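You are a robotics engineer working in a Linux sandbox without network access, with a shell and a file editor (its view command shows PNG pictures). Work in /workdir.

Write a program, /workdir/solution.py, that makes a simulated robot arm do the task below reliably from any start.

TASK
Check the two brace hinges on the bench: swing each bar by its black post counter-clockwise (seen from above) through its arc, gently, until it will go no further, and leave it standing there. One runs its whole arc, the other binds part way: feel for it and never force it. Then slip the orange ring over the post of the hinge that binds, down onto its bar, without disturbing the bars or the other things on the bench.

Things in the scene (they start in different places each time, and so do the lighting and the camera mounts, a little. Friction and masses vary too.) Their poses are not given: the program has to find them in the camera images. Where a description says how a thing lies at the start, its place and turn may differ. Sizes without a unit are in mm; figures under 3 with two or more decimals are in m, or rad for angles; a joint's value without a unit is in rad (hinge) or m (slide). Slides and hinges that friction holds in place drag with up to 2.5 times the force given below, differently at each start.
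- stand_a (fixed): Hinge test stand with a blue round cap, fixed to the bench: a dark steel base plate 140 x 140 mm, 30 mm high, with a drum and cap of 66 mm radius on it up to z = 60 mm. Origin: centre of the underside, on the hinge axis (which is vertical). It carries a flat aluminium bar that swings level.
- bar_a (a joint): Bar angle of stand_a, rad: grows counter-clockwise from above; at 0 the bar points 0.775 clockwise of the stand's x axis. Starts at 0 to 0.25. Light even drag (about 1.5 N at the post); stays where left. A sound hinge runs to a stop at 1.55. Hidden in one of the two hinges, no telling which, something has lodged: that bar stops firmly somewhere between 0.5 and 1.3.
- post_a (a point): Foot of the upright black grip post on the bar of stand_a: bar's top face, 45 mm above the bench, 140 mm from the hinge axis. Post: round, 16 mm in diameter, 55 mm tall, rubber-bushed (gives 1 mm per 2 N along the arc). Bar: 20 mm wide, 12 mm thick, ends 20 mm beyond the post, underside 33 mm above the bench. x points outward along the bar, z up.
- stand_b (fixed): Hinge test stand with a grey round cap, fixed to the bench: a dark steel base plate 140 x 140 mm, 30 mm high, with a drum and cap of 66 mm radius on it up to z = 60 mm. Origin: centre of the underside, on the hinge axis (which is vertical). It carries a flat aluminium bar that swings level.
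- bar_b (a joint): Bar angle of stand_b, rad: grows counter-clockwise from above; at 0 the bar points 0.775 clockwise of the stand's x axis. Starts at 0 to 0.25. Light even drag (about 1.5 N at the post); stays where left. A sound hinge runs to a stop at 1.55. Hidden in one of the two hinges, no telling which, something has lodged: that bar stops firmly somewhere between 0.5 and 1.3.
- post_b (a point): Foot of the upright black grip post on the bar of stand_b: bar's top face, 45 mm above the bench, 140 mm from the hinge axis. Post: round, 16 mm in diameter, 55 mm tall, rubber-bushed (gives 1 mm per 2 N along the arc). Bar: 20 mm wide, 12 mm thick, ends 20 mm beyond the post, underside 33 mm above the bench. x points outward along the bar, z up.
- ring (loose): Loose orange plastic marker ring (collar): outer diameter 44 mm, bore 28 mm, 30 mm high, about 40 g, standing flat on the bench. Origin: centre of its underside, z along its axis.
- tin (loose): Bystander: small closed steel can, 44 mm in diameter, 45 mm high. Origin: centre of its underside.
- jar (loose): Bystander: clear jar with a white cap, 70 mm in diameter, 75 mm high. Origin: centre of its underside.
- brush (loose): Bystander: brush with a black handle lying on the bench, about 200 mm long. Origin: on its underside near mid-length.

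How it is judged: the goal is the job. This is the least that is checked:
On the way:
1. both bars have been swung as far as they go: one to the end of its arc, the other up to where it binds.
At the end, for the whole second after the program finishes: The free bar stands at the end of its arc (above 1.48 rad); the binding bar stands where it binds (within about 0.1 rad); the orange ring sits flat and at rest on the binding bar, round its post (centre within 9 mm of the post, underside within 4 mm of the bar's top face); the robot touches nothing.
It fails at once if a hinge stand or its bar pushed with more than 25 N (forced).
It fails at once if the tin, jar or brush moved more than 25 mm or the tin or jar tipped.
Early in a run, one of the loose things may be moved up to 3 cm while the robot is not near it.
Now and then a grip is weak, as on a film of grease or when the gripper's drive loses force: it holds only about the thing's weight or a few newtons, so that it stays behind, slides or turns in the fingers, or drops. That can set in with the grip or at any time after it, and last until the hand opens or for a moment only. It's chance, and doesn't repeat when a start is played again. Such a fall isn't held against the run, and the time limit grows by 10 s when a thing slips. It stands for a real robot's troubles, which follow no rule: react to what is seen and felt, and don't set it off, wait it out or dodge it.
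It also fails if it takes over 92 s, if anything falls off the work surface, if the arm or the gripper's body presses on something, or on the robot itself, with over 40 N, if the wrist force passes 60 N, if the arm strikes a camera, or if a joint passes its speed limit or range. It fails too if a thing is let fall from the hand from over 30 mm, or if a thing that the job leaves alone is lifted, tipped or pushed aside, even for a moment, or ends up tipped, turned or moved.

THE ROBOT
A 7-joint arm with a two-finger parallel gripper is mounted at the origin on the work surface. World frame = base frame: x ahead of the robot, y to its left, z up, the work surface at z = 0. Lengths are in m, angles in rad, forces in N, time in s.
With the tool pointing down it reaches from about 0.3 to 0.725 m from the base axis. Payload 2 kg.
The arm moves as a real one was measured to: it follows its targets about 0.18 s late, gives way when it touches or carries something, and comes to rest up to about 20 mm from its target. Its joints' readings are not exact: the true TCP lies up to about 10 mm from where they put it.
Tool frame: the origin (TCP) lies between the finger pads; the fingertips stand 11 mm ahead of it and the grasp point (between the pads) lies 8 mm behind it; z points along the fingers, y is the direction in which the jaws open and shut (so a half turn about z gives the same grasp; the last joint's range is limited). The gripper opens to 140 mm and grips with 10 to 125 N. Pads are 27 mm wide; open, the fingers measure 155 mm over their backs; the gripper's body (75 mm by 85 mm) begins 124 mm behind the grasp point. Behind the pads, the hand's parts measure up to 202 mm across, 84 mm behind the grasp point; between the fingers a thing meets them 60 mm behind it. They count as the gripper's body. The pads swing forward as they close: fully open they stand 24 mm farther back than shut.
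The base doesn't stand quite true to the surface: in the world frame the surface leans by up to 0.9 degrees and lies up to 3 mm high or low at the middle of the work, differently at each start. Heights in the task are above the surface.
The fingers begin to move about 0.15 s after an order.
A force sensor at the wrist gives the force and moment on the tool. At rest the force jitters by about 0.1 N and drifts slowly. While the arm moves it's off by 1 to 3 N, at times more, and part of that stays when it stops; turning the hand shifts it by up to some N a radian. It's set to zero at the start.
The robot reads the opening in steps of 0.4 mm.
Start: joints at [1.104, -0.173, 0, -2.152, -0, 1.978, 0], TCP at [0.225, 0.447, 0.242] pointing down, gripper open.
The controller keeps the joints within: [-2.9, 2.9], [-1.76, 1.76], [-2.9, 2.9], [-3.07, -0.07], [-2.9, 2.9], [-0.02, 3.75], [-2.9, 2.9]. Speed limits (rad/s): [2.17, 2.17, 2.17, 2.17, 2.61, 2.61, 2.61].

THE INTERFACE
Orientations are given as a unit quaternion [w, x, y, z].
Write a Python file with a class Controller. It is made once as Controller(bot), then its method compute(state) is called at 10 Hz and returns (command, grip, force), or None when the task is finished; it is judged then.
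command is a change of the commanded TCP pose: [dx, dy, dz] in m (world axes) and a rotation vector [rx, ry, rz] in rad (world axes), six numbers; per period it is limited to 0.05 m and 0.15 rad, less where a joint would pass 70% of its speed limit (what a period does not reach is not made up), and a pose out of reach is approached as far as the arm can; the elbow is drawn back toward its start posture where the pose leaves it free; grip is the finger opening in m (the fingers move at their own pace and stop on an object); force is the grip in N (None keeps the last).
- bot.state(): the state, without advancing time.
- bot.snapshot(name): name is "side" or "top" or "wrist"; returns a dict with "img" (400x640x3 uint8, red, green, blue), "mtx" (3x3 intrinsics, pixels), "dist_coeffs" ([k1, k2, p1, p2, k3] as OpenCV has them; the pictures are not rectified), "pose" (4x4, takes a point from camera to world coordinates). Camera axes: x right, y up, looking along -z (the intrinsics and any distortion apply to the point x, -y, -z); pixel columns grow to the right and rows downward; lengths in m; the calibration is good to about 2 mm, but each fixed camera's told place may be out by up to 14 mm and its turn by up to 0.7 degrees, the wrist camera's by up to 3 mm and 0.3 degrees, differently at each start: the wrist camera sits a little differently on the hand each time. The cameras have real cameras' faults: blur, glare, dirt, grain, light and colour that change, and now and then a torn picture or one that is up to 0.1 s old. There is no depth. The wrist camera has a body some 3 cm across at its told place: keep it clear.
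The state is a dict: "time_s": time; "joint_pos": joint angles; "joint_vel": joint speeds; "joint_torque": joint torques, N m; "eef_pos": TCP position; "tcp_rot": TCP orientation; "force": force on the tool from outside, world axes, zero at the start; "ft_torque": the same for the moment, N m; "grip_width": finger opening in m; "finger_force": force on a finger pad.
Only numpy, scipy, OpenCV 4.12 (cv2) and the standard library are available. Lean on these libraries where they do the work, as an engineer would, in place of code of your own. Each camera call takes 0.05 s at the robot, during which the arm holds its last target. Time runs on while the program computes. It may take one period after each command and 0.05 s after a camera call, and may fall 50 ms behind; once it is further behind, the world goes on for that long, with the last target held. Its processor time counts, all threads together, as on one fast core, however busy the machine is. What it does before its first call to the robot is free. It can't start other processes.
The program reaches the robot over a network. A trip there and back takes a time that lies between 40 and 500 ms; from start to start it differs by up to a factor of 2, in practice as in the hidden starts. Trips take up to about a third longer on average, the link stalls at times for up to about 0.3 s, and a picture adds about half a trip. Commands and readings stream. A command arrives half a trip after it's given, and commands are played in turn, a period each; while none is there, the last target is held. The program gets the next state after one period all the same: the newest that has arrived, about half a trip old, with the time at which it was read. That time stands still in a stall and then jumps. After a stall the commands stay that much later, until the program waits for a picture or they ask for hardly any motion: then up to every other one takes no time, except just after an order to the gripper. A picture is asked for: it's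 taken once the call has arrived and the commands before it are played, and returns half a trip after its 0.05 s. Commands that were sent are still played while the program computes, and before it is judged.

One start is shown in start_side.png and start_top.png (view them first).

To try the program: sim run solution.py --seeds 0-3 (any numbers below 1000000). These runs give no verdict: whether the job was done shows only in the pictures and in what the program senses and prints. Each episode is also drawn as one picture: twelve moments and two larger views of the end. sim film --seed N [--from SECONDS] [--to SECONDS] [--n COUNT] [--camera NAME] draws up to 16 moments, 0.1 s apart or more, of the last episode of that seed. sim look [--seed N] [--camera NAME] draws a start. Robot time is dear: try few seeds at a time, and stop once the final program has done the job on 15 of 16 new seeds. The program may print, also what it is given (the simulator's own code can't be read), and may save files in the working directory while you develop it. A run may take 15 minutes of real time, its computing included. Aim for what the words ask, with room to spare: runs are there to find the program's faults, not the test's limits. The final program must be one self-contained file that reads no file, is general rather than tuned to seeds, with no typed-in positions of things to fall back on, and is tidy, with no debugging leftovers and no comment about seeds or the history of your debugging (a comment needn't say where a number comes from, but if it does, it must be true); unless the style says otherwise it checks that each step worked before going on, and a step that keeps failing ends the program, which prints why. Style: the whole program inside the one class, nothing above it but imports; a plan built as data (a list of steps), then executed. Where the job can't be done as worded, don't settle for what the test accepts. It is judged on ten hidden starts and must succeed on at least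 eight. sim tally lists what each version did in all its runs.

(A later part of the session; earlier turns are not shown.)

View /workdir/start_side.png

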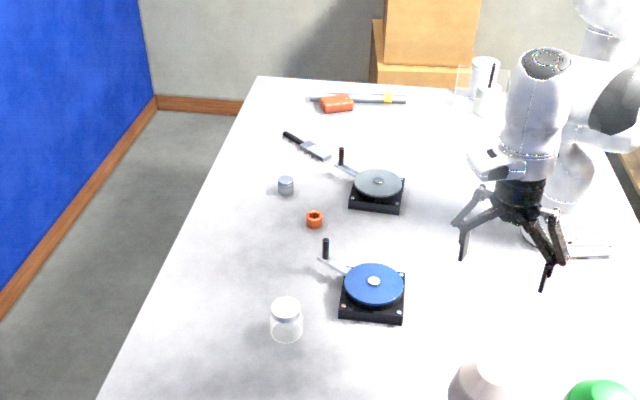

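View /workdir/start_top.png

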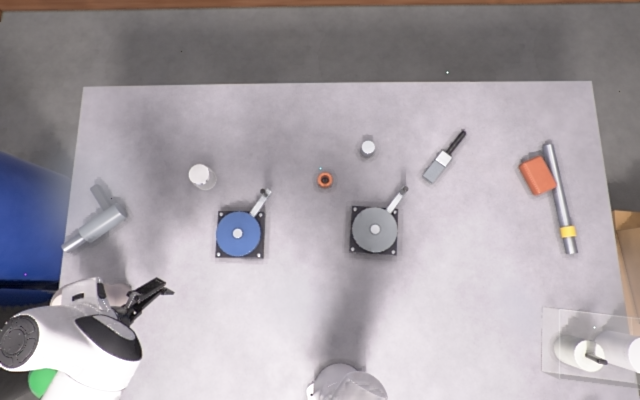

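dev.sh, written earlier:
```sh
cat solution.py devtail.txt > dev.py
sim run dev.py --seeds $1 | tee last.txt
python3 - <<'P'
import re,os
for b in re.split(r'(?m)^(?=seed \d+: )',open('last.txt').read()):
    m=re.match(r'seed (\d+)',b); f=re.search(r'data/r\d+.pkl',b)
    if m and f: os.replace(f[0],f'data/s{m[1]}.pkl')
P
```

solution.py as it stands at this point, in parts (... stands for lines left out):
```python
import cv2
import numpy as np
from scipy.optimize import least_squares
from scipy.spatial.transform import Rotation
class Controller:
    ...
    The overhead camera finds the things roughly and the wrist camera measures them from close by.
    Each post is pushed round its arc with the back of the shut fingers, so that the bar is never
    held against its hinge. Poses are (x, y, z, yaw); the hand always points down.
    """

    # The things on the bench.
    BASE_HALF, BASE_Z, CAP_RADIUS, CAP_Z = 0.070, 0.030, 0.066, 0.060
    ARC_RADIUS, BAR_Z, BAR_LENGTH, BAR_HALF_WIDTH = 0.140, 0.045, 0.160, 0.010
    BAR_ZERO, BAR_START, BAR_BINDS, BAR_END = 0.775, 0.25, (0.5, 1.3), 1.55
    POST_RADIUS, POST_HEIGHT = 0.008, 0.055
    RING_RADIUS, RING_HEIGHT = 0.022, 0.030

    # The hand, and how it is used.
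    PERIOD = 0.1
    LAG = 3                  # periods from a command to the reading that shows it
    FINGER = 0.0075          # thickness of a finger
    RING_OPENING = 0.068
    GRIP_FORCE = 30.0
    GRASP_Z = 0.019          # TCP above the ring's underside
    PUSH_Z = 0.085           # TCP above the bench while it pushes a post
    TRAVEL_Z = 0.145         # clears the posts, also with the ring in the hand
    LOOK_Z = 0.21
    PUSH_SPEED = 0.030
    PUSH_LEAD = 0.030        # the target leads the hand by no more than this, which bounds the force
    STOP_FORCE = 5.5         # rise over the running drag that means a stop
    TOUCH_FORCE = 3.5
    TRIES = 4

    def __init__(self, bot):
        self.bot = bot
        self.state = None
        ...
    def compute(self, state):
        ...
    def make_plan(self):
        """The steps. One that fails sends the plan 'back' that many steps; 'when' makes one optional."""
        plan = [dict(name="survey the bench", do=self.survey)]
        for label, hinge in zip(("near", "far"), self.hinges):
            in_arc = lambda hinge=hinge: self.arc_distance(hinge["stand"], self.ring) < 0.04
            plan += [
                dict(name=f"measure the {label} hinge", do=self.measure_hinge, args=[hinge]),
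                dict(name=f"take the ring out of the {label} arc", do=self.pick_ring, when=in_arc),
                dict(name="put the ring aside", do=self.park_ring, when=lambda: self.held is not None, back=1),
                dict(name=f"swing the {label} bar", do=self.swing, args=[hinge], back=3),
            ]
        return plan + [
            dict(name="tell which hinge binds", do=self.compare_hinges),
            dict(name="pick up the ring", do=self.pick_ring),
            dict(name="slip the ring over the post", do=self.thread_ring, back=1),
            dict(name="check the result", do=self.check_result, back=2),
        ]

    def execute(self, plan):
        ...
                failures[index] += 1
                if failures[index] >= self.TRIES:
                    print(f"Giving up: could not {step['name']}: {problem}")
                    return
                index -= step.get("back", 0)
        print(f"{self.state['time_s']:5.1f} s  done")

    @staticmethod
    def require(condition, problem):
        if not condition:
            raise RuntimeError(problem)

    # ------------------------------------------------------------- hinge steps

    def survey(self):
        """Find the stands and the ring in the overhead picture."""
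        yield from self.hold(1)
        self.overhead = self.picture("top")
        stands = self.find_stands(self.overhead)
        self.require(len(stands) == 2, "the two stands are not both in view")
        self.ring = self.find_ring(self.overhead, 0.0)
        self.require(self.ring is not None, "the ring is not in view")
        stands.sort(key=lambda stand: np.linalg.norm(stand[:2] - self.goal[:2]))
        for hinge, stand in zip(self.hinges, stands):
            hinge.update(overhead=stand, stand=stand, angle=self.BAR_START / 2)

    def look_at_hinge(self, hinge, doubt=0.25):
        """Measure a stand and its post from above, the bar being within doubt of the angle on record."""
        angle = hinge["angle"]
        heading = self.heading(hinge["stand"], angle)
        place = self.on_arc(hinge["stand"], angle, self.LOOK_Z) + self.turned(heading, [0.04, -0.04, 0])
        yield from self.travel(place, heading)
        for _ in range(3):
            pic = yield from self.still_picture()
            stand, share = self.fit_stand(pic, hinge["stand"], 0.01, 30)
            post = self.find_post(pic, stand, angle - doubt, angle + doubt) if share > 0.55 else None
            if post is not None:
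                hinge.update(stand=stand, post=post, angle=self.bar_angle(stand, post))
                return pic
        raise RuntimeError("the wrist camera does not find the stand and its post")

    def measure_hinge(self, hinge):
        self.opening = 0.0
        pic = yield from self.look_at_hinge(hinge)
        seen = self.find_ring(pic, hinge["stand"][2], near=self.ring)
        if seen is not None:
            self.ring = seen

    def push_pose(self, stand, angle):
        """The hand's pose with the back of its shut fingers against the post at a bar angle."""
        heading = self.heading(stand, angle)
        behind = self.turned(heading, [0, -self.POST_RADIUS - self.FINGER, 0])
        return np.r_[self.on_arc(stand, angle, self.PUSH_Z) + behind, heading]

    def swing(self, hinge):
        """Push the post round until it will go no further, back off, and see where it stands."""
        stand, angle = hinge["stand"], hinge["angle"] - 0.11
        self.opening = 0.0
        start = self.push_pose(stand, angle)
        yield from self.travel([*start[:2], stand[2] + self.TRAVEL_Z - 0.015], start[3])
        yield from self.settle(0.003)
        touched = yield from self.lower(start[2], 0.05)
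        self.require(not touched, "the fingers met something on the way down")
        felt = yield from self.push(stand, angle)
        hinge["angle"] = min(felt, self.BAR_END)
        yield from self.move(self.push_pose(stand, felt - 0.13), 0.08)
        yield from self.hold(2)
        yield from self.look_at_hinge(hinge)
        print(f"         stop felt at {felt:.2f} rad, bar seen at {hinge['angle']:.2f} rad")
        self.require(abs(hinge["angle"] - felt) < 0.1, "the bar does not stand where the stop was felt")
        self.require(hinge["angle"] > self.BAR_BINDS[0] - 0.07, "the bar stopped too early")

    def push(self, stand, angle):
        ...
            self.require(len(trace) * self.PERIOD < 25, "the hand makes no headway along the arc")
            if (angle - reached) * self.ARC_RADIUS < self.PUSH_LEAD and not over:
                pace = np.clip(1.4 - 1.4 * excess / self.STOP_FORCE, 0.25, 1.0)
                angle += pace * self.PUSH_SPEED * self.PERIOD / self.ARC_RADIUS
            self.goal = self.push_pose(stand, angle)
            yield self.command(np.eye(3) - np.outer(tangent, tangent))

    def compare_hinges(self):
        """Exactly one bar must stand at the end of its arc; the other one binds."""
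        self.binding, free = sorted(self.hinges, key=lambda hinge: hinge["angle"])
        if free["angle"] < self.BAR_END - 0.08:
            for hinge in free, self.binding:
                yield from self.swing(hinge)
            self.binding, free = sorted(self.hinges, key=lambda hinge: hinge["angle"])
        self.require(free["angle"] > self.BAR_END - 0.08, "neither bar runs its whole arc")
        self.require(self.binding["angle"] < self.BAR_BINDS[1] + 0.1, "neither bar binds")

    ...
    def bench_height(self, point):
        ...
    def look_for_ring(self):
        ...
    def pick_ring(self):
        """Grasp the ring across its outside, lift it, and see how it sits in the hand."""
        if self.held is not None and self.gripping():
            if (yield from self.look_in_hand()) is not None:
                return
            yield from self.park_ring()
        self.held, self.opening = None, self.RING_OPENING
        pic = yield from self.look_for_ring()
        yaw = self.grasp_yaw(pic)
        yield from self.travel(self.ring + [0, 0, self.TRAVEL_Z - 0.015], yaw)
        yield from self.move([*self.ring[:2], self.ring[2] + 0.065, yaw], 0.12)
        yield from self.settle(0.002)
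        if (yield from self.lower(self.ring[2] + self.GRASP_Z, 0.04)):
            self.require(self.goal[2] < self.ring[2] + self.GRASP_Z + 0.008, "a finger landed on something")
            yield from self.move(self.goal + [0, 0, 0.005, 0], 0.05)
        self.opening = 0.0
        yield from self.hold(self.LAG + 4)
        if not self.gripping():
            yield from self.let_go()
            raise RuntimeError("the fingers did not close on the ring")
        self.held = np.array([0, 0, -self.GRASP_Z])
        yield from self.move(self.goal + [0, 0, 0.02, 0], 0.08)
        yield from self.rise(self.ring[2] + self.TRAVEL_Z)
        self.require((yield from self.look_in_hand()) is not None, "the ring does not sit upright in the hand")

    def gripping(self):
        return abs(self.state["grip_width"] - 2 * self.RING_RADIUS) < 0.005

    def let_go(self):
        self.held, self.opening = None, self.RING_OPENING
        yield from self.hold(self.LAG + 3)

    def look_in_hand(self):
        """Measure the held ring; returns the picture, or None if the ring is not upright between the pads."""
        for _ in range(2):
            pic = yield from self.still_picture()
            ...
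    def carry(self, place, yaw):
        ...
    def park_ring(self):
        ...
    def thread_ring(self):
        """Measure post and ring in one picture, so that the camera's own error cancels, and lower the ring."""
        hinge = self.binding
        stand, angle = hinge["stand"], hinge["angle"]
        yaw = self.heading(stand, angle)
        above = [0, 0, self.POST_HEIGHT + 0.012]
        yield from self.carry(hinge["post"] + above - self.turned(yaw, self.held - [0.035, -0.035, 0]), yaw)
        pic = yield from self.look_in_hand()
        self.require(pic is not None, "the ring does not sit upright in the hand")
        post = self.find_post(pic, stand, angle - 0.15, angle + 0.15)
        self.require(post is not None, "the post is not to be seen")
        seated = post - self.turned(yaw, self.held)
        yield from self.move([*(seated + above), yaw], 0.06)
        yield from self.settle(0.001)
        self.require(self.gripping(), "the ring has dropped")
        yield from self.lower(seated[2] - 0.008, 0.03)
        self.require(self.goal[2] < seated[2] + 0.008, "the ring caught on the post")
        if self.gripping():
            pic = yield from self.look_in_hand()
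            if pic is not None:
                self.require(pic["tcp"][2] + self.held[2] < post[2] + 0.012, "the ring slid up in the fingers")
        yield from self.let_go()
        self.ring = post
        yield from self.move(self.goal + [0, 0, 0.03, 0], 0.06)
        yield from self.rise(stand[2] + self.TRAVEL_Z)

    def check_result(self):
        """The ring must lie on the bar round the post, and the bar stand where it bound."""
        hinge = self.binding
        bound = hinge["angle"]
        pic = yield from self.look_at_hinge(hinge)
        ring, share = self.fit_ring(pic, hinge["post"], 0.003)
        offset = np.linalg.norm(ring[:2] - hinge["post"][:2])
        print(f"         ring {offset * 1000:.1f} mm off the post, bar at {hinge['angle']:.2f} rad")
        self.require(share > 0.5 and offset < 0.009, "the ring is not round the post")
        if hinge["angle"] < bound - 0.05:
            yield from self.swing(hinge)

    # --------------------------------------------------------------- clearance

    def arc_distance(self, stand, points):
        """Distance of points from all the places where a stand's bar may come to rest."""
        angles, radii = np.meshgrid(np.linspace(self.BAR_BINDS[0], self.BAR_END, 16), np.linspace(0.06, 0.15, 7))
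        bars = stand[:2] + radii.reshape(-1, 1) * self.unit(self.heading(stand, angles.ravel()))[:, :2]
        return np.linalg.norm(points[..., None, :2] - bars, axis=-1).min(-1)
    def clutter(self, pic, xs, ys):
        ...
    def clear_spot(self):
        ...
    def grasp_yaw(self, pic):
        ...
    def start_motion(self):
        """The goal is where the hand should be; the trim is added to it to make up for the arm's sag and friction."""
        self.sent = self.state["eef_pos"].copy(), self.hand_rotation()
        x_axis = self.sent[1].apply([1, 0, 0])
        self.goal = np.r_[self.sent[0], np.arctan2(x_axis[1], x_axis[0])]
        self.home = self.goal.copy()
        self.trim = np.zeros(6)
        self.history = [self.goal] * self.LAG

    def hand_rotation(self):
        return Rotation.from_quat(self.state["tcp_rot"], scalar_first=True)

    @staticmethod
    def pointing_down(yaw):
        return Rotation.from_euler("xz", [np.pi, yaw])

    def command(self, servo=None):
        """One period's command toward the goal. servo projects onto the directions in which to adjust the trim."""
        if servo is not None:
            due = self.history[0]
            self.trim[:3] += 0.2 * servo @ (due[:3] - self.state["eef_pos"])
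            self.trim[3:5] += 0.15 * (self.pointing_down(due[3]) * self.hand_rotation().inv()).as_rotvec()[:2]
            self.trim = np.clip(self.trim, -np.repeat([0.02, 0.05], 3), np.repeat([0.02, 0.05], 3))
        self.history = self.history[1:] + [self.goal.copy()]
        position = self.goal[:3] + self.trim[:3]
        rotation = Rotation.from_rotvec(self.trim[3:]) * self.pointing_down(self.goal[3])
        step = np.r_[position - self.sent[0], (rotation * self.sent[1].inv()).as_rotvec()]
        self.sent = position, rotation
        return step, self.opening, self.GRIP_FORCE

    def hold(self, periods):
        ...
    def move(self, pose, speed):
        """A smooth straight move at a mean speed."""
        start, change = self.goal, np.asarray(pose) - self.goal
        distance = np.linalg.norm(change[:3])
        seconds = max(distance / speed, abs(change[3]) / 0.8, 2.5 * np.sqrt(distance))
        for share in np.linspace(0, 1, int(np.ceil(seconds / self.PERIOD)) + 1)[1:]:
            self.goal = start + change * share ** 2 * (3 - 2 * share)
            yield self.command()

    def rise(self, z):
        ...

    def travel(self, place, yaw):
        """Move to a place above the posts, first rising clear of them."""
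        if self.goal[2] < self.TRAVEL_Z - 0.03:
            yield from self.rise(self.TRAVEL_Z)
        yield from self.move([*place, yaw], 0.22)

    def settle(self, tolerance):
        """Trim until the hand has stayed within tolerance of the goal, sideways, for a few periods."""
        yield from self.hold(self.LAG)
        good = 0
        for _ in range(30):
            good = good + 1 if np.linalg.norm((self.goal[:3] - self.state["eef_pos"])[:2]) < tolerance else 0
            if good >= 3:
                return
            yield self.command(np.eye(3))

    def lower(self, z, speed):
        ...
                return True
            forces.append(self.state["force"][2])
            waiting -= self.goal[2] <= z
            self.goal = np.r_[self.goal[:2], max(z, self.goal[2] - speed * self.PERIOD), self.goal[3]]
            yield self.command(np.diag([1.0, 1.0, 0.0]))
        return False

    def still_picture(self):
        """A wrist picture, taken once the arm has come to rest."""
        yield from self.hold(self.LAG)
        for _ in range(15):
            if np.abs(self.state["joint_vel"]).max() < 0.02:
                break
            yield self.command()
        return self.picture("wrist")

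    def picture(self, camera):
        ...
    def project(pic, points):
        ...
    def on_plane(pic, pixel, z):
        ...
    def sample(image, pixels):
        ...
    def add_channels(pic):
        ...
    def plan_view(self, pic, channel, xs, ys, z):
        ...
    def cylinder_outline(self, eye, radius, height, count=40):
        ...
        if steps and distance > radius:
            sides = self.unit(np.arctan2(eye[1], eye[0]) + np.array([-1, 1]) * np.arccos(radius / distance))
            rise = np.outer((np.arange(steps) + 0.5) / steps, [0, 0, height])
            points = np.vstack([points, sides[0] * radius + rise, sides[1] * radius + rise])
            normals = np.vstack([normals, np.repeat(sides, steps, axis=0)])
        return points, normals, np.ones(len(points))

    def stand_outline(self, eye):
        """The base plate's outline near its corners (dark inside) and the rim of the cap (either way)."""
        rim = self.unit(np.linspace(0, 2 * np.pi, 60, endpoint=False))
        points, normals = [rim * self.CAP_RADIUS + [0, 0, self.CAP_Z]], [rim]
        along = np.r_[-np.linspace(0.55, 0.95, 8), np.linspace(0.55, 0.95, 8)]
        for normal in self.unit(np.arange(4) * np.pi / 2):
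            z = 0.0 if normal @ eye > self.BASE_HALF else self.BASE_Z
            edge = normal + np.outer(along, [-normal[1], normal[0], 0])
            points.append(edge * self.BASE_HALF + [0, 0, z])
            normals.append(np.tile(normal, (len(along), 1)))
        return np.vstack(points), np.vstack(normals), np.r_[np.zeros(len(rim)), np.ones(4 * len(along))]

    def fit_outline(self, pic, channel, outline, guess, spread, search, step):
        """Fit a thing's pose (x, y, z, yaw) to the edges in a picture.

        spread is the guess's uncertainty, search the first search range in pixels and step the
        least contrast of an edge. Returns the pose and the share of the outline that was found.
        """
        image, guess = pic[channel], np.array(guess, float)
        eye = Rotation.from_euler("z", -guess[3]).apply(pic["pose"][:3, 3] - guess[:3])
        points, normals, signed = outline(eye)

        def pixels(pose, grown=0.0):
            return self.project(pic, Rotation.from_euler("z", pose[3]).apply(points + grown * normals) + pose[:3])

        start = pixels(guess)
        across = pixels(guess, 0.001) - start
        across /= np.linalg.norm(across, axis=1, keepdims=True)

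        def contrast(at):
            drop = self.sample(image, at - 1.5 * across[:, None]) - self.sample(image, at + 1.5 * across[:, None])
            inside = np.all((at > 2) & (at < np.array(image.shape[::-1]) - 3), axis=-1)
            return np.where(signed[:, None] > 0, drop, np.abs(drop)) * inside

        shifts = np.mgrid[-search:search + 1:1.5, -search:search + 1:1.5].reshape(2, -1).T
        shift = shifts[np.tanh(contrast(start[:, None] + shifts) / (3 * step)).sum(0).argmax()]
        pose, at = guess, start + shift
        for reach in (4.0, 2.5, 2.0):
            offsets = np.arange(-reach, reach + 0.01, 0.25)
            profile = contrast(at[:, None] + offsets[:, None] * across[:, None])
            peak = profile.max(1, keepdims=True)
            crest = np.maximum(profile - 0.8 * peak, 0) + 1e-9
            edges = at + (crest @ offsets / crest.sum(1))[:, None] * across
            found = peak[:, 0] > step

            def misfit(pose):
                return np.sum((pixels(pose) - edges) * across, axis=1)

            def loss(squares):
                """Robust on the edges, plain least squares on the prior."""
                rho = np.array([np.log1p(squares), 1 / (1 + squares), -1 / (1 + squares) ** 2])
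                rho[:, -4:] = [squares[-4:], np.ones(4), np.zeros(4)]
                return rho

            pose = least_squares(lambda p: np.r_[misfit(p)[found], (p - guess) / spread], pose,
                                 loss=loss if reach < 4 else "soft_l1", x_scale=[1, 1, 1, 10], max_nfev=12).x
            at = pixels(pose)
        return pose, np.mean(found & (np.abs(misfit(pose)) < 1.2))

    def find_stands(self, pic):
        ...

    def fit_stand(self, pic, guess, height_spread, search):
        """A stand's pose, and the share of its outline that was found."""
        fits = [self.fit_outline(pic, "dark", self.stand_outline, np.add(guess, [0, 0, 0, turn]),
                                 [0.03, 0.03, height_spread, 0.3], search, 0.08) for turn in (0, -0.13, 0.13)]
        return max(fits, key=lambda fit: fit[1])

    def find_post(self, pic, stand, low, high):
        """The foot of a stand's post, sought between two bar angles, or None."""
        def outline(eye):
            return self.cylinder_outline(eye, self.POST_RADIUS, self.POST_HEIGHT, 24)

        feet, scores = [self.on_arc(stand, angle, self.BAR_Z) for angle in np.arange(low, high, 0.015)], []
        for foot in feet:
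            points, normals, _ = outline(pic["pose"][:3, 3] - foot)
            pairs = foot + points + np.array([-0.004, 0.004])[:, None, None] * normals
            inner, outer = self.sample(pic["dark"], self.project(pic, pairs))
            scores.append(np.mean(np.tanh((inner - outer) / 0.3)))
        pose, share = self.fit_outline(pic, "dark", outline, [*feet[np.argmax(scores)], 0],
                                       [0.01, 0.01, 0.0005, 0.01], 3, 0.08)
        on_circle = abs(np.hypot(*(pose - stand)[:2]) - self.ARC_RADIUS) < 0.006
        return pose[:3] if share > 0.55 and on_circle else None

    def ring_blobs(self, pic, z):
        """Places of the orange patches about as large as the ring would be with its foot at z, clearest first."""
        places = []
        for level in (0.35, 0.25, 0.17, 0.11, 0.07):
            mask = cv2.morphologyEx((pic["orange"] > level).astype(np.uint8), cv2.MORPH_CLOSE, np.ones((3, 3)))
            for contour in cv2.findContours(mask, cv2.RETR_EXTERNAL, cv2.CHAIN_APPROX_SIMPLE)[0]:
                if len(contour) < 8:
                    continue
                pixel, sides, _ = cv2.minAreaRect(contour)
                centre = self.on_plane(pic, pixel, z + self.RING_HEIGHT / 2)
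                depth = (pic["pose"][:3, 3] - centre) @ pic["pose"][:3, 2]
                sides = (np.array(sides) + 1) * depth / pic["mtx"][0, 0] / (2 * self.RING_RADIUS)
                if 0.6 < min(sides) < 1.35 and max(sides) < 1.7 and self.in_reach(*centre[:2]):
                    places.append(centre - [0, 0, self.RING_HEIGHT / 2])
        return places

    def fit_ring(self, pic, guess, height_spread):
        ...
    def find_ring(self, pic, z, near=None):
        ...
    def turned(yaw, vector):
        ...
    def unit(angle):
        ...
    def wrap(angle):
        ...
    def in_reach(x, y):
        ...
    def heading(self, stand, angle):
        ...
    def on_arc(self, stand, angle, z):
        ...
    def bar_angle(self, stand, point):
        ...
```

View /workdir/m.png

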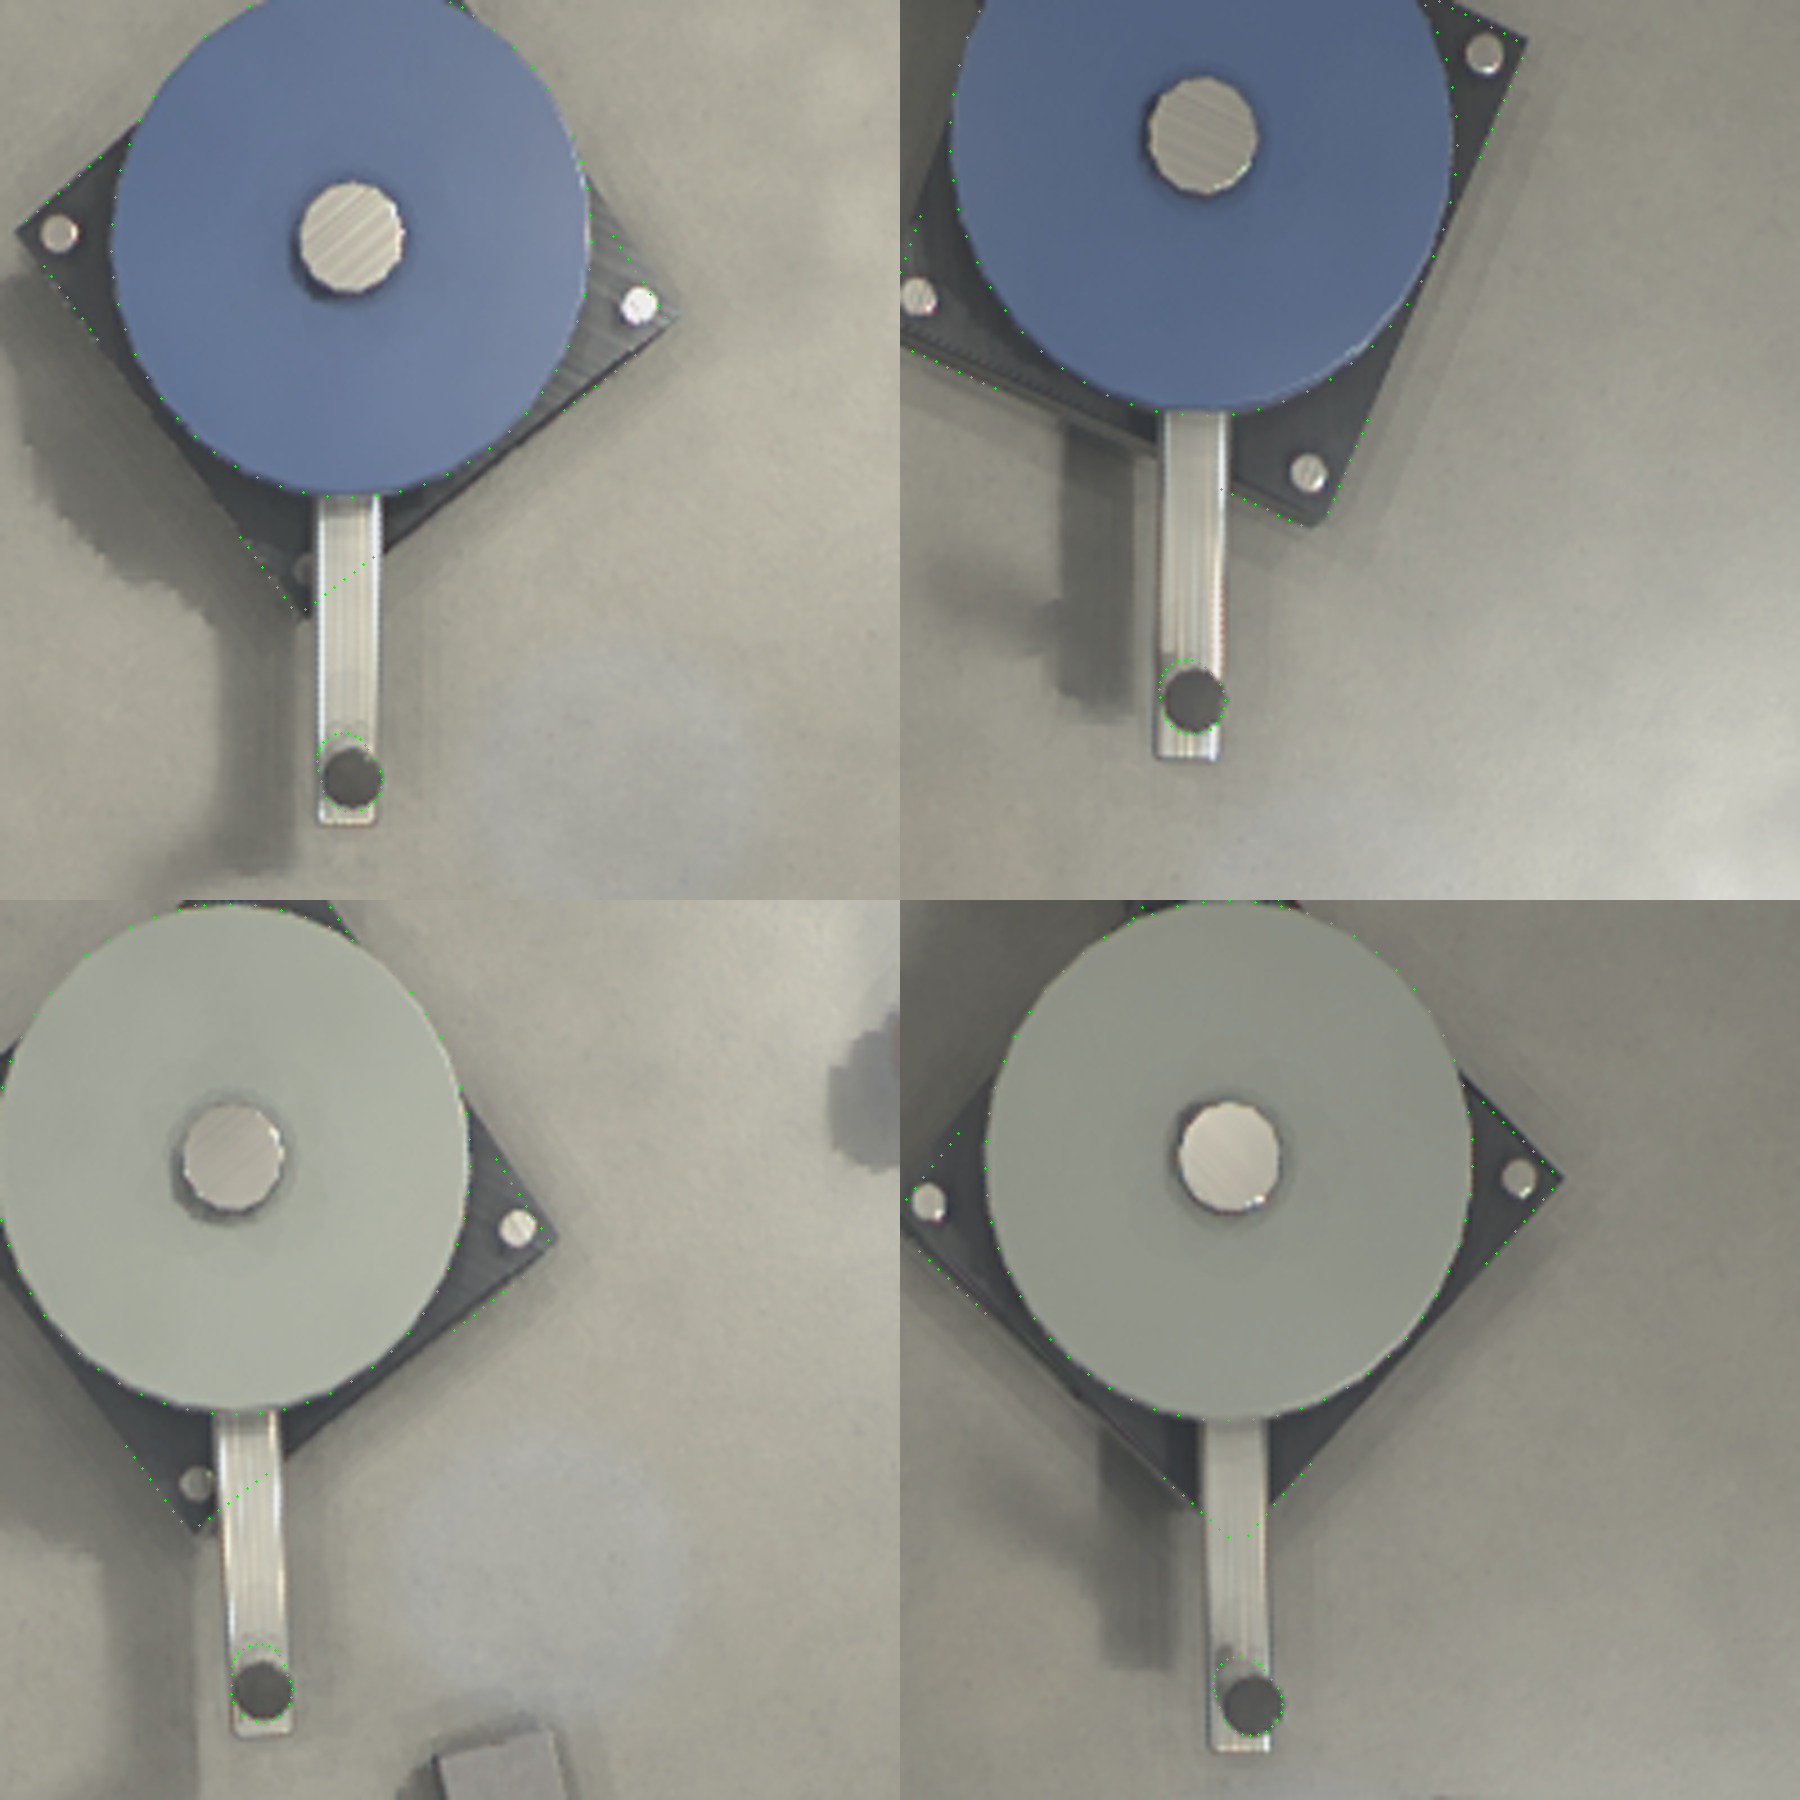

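```bash
cd /workdir; python3 - <<'E'
s=open('solution.py').read()
def rep(a,b,n=1):
    global s
    assert s.count(a)>=1,a
    s=s.replace(a,b)
def between(a,b,new):
    global s
    i=s.index(a); j=s.index(b,i); s=s[:i]+new+s[j:]
rep('''    ARC_RADIUS, BAR_Z, BAR_LENGTH, BAR_HALF_WIDTH = 0.140, 0.045, 0.160, 0.010
''','''    SCREW_OFFSET, SCREW_RADIUS, SCREW_Z = 0.060, 0.0055, 0.033
    ARC_RADIUS, BAR_Z = 0.140, 0.045
''')
rep("GRASP_Z = 0.019","GRASP_Z = 0.018")
rep("LOOK_Z = 0.21","LOOK_Z = 0.22")
rep("PUSH_SPEED = 0.030","PUSH_SPEED = 0.036")
rep("    STOP_FORCE =","    GIVE = 0.001             # of post and fingers together, m/N\n    STOP_FORCE =")
rep("[0.04, -0.04, 0]","[0.025, -0.035, 0]")
between("    def swing(self","    def compare_hinges",'''    def swing(self, hinge, lift=0.0):
        """Push the post round until it will go no further, back off, and see where it stands."""
        stand, angle = hinge["stand"] + [0, 0, lift, 0], hinge["angle"] - 0.12
        self.opening = 0.0
        start = self.push_pose(stand, angle)
        post_top = stand[2] + self.BAR_Z + self.POST_HEIGHT
        yield from self.travel([*start[:2], post_top + 0.045], start[3])
        touched = yield from self.lower(start[2], 0.05, post_top + 0.015, 0.004)
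        self.require(not touched, "the fingers met something on the way down")
        felt = yield from self.push(stand, angle)
        hinge["angle"] = min(felt, self.BAR_END)
        yield from self.move(self.push_pose(stand, felt - 0.1), 0.08)
        yield from self.hold(2)
        yield from self.look_at_hinge(hinge)
        print(f"         stop felt at {felt:.2f} rad, bar seen at {hinge['angle']:.2f} rad")
        self.require(abs(hinge["angle"] - felt) < 0.12, "the bar does not stand where the stop was felt")
        self.require(hinge["angle"] > self.BAR_BINDS[0] - 0.07, "the bar stopped too early")

    def push(self, stand, angle):
        """Follow the arc from a bar angle until the resistance rises over the drag; returns the angle there."""
        behind = np.arctan2(self.POST_RADIUS + self.FINGER, self.ARC_RADIUS)
        rest = self.state["force"]
        trace, over = [], 0
        while True:
            reached = self.bar_angle(stand, self.state["eef_pos"]) + behind
            tangent = self.unit(self.heading(stand, reached) + np.pi / 2)
            force = self.state["force"] - rest
            resistance = -tangent @ force
            trace.append((reached, resistance))
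            excess = resistance - np.median([f for a, f in trace if 0.1 < reached - a < 0.35] or [0.0])
            if reached < self.BAR_BINDS[0] - 0.07:
                excess /= 2      # the drag itself sets in here
            over = over + 1 if excess > self.STOP_FORCE else 0
            if over >= 2 or reached > self.BAR_END + 0.25:
                return reached - resistance * self.GIVE / self.ARC_RADIUS
            self.require(len(trace) * self.PERIOD < 20, "the hand makes no headway along the arc")
            if (angle - reached) * self.ARC_RADIUS < self.PUSH_LEAD and not over:
                pace = np.clip(1.4 - 1.4 * excess / self.STOP_FORCE, 0.3, 1.0)
                angle += pace * self.PUSH_SPEED * self.PERIOD / self.ARC_RADIUS
            self.goal = self.push_pose(stand, angle)
            # The post clings to the finger, so across the arc the hand yields to force and corrects only gross errors.
            across = np.eye(3) - np.outer(tangent, tangent)
            error, drag = across @ (self.push_pose(stand, reached)[:3] - self.state["eef_pos"]), across @ force
            self.trim += 0.1 * self.beyond(error, 0.003) + 0.0004 * self.beyond(drag, 2.5)
            yield self.command()

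''')
rep('''        yield from self.travel(self.ring + [0, 0, self.TRAVEL_Z - 0.015], yaw)
        yield from self.move([*self.ring[:2], self.ring[2] + 0.065, yaw], 0.12)
        yield from self.settle(0.002)
        if (yield from self.lower(self.ring[2] + self.GRASP_Z, 0.04)):
''','''        yield from self.travel(self.ring + [0, 0, self.TRAVEL_Z - 0.015], yaw)
        yield from self.move([*self.ring[:2], self.ring[2] + 0.095, yaw], 0.12)
        if (yield from self.lower(self.ring[2] + self.GRASP_Z, 0.05, self.ring[2] + 0.05, 0.003)):
''')
rep('''    def let_go(self):
        self.held, self.opening = None, self.RING_OPENING
''','''    def let_go(self, opening=RING_OPENING):
        self.held, self.opening = None, opening
''')
between('''        above = [0, 0, self.POST_HEIGHT + 0.012]''',"    # --------------------------------------------------------------- clearance",'''        hover = hinge["post"] + [0, 0, self.POST_HEIGHT + 0.05]
        yield from self.carry(hover - self.turned(yaw, self.held - [0.025, -0.035, 0]), yaw)
        pic = yield from self.look_in_hand()
        self.require(pic is not None, "the ring does not sit upright in the hand")
        post = self.find_post(pic, stand, angle - 0.15, angle + 0.15)
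        self.require(post is not None, "the post is not to be seen")
        seated = post - self.turned(yaw, self.held)
        entry = seated[2] + self.POST_HEIGHT
        yield from self.move([*seated[:2], entry + 0.035, yaw], 0.08)
        self.ring = np.r_[post[:2], stand[2]]
        yield from self.lower(seated[2] - 0.01, 0.03, entry + 0.003, 0.002)
        if self.gripping():
            self.require(self.goal[2] < seated[2] + 0.01, "the ring caught on the post")
            pic = yield from self.look_in_hand()
            self.require(pic is None or pic["tcp"][2] + self.held[2] < post[2] + 0.012, "the ring slid up in the fingers")
        yield from self.let_go(self.RING_OPENING + 0.012)
        yield from self.rise(stand[2] + self.TRAVEL_Z)

    def check_result(self):
        """The ring must lie on the bar round the post, and the bar stand where it bound."""
        hinge = self.binding
        bound = hinge["angle"]
        pic = yield from self.look_at_hinge(hinge)
        ring, share = self.fit_ring(pic, hinge["post"], 0.02)
        offset = ring - hinge["post"]
        print(f"         ring {np.round(offset * 1000, 1)} mm from the post's foot, bar at {hinge['angle']:.2f} rad")
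        self.require(share > 0.5 and np.hypot(*offset[:2]) < 0.009 and abs(offset[2]) < 0.02,
                     "the ring is not round the post")
        if hinge["angle"] < bound - 0.05:
            yield from self.swing(hinge, lift=0.01)

''')
rep("self.trim = np.zeros(6)\n        self.history = [self.goal] * self.LAG\n","self.trim = np.zeros(3)\n")
between("    def command(self","    def hold(",'''    def command(self):
        """One period's command: from the pose last sent to the trimmed goal."""
        self.trim = np.clip(self.trim, -0.02, 0.02)
        position, rotation = self.goal[:3] + self.trim, self.pointing_down(self.goal[3])
        step = np.r_[position - self.sent[0], (rotation * self.sent[1].inv()).as_rotvec()]
        self.sent = position, rotation
        return step, self.opening, self.GRIP_FORCE

''')
rep('''        yield from self.move([*place, yaw], 0.22)
''','''        for command in self.move([*place, yaw], 0.25):
            self.trim *= 0.7
            yield command
''')
between("    def settle(","    def still_picture",'''    def lower(self, z, speed, gate=-np.inf, tolerance=0.0):
        """Go straight down to z, passing the height gate only once the hand is in line within tolerance.

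        Returns True, having stopped and eased off, if something resists or the held ring drops.
        """
        forces, waited, left = [], 0, self.LAG + 1
        while left:
            forces.append(self.state["force"][2])
            moving = len(forces) > self.LAG + 1      # until then the readings show the move before
            dropped = self.held is not None and not self.gripping()
            if dropped or moving and forces[-1] - np.median(forces) > self.TOUCH_FORCE:
                self.goal = np.r_[self.goal[:2], self.state["eef_pos"][2], self.goal[3]]
                return True
            error = (self.goal[:3] - self.state["eef_pos"])[:2]
            if moving:
                self.trim[:2] += 0.2 * error
            height = max(z, self.goal[2] - speed * self.PERIOD)
            if height < gate <= self.goal[2] and (np.linalg.norm(error) > tolerance or not moving):
                height, waited = gate, waited + 1
                self.require(waited < 40, "the hand does not come into line")
            left -= self.goal[2] <= z
            self.goal = np.r_[self.goal[:2], height, self.goal[3]]
            yield self.command()
        return False

''')
between("    def stand_outline","    def fit_outline",'''    def circle_outline(self, centre, radius, count, sign):
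        normals = self.unit(np.linspace(0, 2 * np.pi, count, endpoint=False))
        return centre + normals * radius, normals, np.full(count, sign)

    def stand_outline(self, eye):
        """The rim of the cap, the plate's outline near its corners and, from close by, its bright screw heads."""
        parts = [self.circle_outline([0, 0, self.CAP_Z], self.CAP_RADIUS, 60, 0)]
        close = np.linalg.norm(eye) < 0.7
        along = np.r_[-np.linspace(0.55, 0.95, 8), np.linspace(0.55, 0.95, 8)]
        for normal in self.unit(np.arange(4) * np.pi / 2):
            side = np.array([-normal[1], normal[0], 0])
            z = 0.0 if normal @ eye > self.BASE_HALF and not close else self.BASE_Z
            edge = (normal + np.outer(along, side)) * self.BASE_HALF + [0, 0, z]
            if not close or normal @ eye < self.BASE_HALF + 0.01:
                parts.append((edge, np.tile(normal, (len(along), 1)), np.ones(len(along))))
            if close:
                screw = (normal + side) * self.SCREW_OFFSET + [0, 0, self.SCREW_Z]
                parts.append(self.circle_outline(screw, self.SCREW_RADIUS, 12, -1))
        return [np.concatenate(column) for column in zip(*parts)]

''')
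rep('''        spread is the guess's uncertainty,''','''        outline gives points, outward normals and signs (1: higher inside, -1: lower, 0: either).
        spread is the guess's uncertainty,''')
rep("points, normals, signed = outline(eye)","points, normals, signs = outline(eye)")
rep('''            inside = np.all((at > 2) & (at < np.array(image.shape[::-1]) - 3), axis=-1)
            return np.where(signed[:, None] > 0, drop, np.abs(drop)) * inside
''','''            return np.where(signs[:, None] == 0, np.abs(drop), signs[:, None] * drop) * in_view(at)
''')
rep('''        def contrast(at):''','''        def in_view(at):
            return np.all((at > 2) & (at < np.array(image.shape[::-1]) - 3), axis=-1)

        def contrast(at):''')
rep("return pose, np.mean(found & (np.abs(misfit(pose)) < 1.2))","return pose, np.sum(found & (np.abs(misfit(pose)) < 1.2)) / max(in_view(at).sum(), 0.7 * len(at))")
between("    def find_post","    def ring_blobs",'''    def find_post(self, pic, stand, low, high):
        """The foot of a stand's post, sought between two bar angles by its dark top face, or None."""
        outline = self.circle_outline([0, 0, self.POST_HEIGHT], self.POST_RADIUS, 24, 1)
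        points, normals, _ = outline
        feet = np.array([self.on_arc(stand, angle, self.BAR_Z) for angle in np.arange(low, high, 0.01)])
        inner, outer = (self.sample(pic["dark"], self.project(pic, feet[:, None] + points + grown * normals))
                        for grown in (-0.004, 0.004))
        foot = feet[np.tanh((inner - outer) / 0.3).mean(1).argmax()]
        pose, share = self.fit_outline(pic, "dark", lambda eye: outline, [*foot, 0], [0.01, 0.01, 0.0005, 0.01], 3, 0.08)
        on_circle = abs(np.hypot(*(pose - stand)[:2]) - self.ARC_RADIUS) < 0.008
        return pose[:3] if share > 0.55 and on_circle else None

''')
rep('''    @staticmethod
    def wrap(''','''    @staticmethod
    def beyond(vector, limit):
        """The part of a vector that exceeds a length."""
        return vector * max(0.0, 1 - limit / (np.linalg.norm(vector) + 1e-9))

    @staticmethod
    def wrap(''')
open('solution.py','w').write(s)
E
cat > refit.py <<'E'
import pickle,numpy as np,sys
from solution import Controller
np.set_printoptions(precision=4,suppress=True,linewidth=170)
c=Controller.__new__(Controller)
for sd in sys.argv[1:]:
  log,pics=pickle.load(open(f'data/s{sd}.pkl','rb'))
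  for p in pics:
    F=p['fits']
    if p['cam']=='wrist' and F and len(F[0][4])>70:
        c.add_channels(p); st,sh=c.fit_stand(p,F[0][1],.01,30)
        a=c.bar_angle(st,F[3][2]) if len(F)>3 else .1; po=c.find_post(p,st,a-.25,a+.25)
        print(sd,round(p['t'],1),st,round(sh,2),po,po is not None and (round(c.bar_angle(st,po),3),round(np.hypot(*(po-st[:3])[:2]),4)))
  v=np.array([l[0]['joint_vel'] for l in log]); print(abs(v).max(0),[round(log[i][0]['time_s'],1) for i in abs(v).argmax(0)])
E
python3 refit.py 2| sed 's/np.float64//g'
```

```text
2 5.2 [ 0.4276  0.1783 -0.007  -0.1992] 0.65 [0.519  0.0718 0.038 ] ((0.113), (0.1403))
2 18.4 [ 0.4281  0.1843 -0.0056 -0.1939] 0.76 [0.5651 0.2088 0.0394] ((1.146), (0.1392))
2 23.0 [ 0.4558 -0.2016 -0.0097 -0.2165] 0.81 [ 0.5513 -0.3041  0.0353] ((0.17), (0.1401))
2 38.9 [ 0.4592 -0.1956 -0.0084 -0.2127] 0.71 [ 0.5775 -0.1208  0.0366] ((1.551), (0.14))
2 65.5 [ 0.4284  0.1839 -0.0051 -0.1945] 0.82 [0.5674 0.2067 0.0399] ((1.132), (0.1409))
2 66.0 [ 0.4283  0.1839 -0.0055 -0.1939] 0.8 None False
[0.4942 0.2871 0.2217 0.4944 0.1427 0.4399 1.5541] [2.1, 2.9, 19.8, 17.7, 15.9, 5.9, 49.0]
```

```bash
cd /workdir; cat > ed.py <<'E'
s=open('/workdir/solution.py').read()
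def rep(a,b):
    global s
    assert s.count(a)>=1,a
    s=s.replace(a,b)
def between(a,b,new):
    global s
    i=s.index(a); j=s.index(b,i); s=s[:i]+new+s[j:]
def save(): open('/workdir/solution.py','w').write(s)
E
python3 - <<'E'
from ed import *
rep('''        seconds = max(distance / speed, abs(change[3]) / 0.8, 2.5 * np.sqrt(distance))
''','''        wrist_turn = change[3] - np.arctan2(pose[1], pose[0]) + np.arctan2(start[1], start[0])
        seconds = max(distance / speed, max(abs(change[3]), abs(wrist_turn)) / 0.9, 2.5 * np.sqrt(distance))
''')
between("    def look_at_hinge","    def measure_hinge",'''    def hover_over(self, hinge):
        """Go to where the wrist camera has the stand and its post in view, clear of the fingers."""
        heading = self.heading(hinge["stand"], hinge["angle"])
        place = self.on_arc(hinge["stand"], hinge["angle"], self.LOOK_Z) + self.turned(heading, [0.025, -0.035, 0])
        yield from self.travel(place, heading)

    def look_at_hinge(self, hinge):
        """Measure a stand and its post, the bar being roughly at the angle on record."""
        angle = hinge["angle"]
        yield from self.hover_over(hinge)
        for _ in range(3):
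            pic = yield from self.still_picture()
            stand, share = self.fit_stand(pic, hinge["stand"], 0.01, 30)
            post = self.find_post(pic, stand, angle - 0.25, angle + 0.25) if share > 0.45 else None
            if post is not None:
                hinge.update(stand=stand, post=post, angle=self.bar_angle(stand, post))
                return pic
        raise RuntimeError("the wrist camera does not find the stand and its post")

''')
rep('''will go no further, back off, and see where it stands."""''','''will go no further, and back off."""''')
between('''        yield from self.look_at_hinge(hinge)
        print(f"         stop felt''','''        self.require(hinge["angle"] >''','''        self.require(felt < self.BAR_END + 0.15, "no stop was felt")

    def check_bar(self, hinge):
        """The bar must be seen standing where its stop was felt."""
        felt = hinge["angle"]
        yield from self.look_at_hinge(hinge)
        print(f"         stop felt at {felt:.2f} rad, bar seen at {hinge['angle']:.2f} rad")
        self.require(abs(hinge["angle"] - felt) < 0.12, "the bar does not stand where the stop was felt")
''')
rep('''do=self.swing, args=[hinge], back=3),
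''','''do=self.swing, args=[hinge], back=3),
                dict(name=f"check the {label} bar", do=self.check_bar, args=[hinge], back=4),
''')
rep('''                yield from self.swing(hinge)
''','''                yield from self.swing(hinge)
                yield from self.check_bar(hinge)
''')
between("    def check_result","    # --------------------------------------------------------------- clearance",'''    def check_result(self):
        """The ring must lie at the height of the bar, on the post's circle and where the bar bound."""
        hinge = self.binding
        yield from self.hover_over(hinge)
        for _ in range(3):
            pic = yield from self.still_picture()
            stand, stand_share = self.fit_stand(pic, hinge["stand"], 0.01, 12)
            foot = self.on_arc(stand, hinge["angle"], self.BAR_Z)
            ring, share = self.fit_ring(pic, foot, 0.03)
            out, along, up = self.turned(-self.heading(stand, hinge["angle"]), ring - foot)
            if stand_share > 0.45 and share > 0.55 and abs(out) < 0.01 and abs(up) < 0.022:
                print(f"         ring {out * 1000:.1f} mm out, {along * 1000:.1f} mm along, {up * 1000:.1f} mm up")
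                if along < -0.008:
                    print("         the bar has been nudged back: swinging it to its stop again")
                    hinge["angle"] += along / self.ARC_RADIUS - 0.12
                    yield from self.swing(hinge, lift=0.01)
                    yield from self.rise(self.LOOK_Z)
                return
        raise RuntimeError("the ring is not round the post")

''')
save()
E
bash dev.sh 9,4,11,0
```

```text
seed 9: ran (63.78 s, 0.82 s of it while the program computed)
  peaks (forces smoothed over 0.04 s; joint_speed as a share of its limit): {'wrist_N': 9.97, 'joint_speed': 0.52}
  printed:
      0.0 s  survey the bench
      0.2 s  measure the near hinge
      4.7 s  swing the near bar
     15.1 s  check the near bar
             stop felt at 1.54 rad, bar seen at 1.54 rad
     17.4 s  measure the far hinge
     21.9 s  take the ring out of the far arc
     29.7 s  put the ring aside
     34.3 s  swing the far bar
     42.1 s  check the far bar
             stop felt at 0.67 rad, bar seen at 0.68 rad
     44.4 s  tell which hinge binds
     44.4 s  pick up the ring
     52.3 s  slip the ring over the post
     60.7 s  check the result
             ring -0.7 mm out, -1.7 mm along, -5.7 mm up
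     62.4 s  done
    data/r214010119.pkl
seed 4: ran (53.58 s, 0.8 s of it while the program computed)
  peaks (forces smoothed over 0.04 s; joint_speed as a share of its limit): {'wrist_N': 10.22, 'joint_speed': 0.27}
  printed:
      0.0 s  survey the bench
      0.2 s  measure the near hinge
      4.9 s  swing the near bar
     15.3 s  check the near bar
             stop felt at 1.54 rad, bar seen at 1.56 rad
     17.6 s  measure the far hinge
     22.1 s  swing the far bar
     30.7 s  check the far bar
             stop felt at 1.14 rad, bar seen at 1.17 rad
     33.1 s  tell which hinge binds
     33.1 s  pick up the ring
     42.6 s  slip the ring over the post
     50.6 s  check the result
             ring 1.4 mm out, -0.6 mm along, -5.2 mm up
     52.2 s  done
    data/r213995494.pkl
seed 11: ran (51.52 s, 0.81 s of it while the program computed)
  peaks (forces smoothed over 0.04 s; joint_speed as a share of its limit): {'wrist_N': 10.02, 'joint_speed': 0.5}
  printed:
      0.0 s  survey the bench
      0.2 s  measure the near hinge
      4.9 s  swing the near bar
     14.3 s  check the near bar
             stop felt at 1.18 rad, bar seen at 1.17 rad
     16.3 s  measure the far hinge
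     20.6 s  swing the far bar
     31.7 s  check the far bar
             stop felt at 1.55 rad, bar seen at 1.57 rad
     33.7 s  tell which hinge binds
     33.7 s  pick up the ring
     41.2 s  slip the ring over the post
     48.8 s  check the result
             ring 0.5 mm out, -1.9 mm along, -3.6 mm up
     50.1 s  done
    data/r213998362.pkl
seed 0: ran (60.55 s, 0.84 s of it while the program computed)
  peaks (forces smoothed over 0.04 s; joint_speed as a share of its limit): {'wrist_N': 11.06, 'joint_speed': 0.48}
  printed:
      0.0 s  survey the bench
      0.2 s  measure the near hinge
      4.8 s  swing the near bar
     11.6 s  check the near bar
             stop felt at 0.69 rad, bar seen at 0.66 rad
     13.6 s  measure the far hinge
     17.3 s  take the ring out of the far arc
     25.0 s  put the ring aside
     29.5 s  swing the far bar
     40.7 s  check the far bar
             stop felt at 1.55 rad, bar seen at 1.54 rad
     42.9 s  tell which hinge binds
     42.9 s  pick up the ring
     50.6 s  slip the ring over the post
     57.9 s  check the result
             ring 3.8 mm out, -3.0 mm along, -2.5 mm up
     59.2 s  done
    data/r214011334.pkl
seed 0 drawn, picture: /workdir/pics/film_20_0.png
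seed 4 drawn, picture: /workdir/pics/film_20_4.png
seed 9 drawn, picture: /workdir/pics/film_20_9.png
seed 11 drawn, picture: /workdir/pics/film_20_11.png
4 run
```

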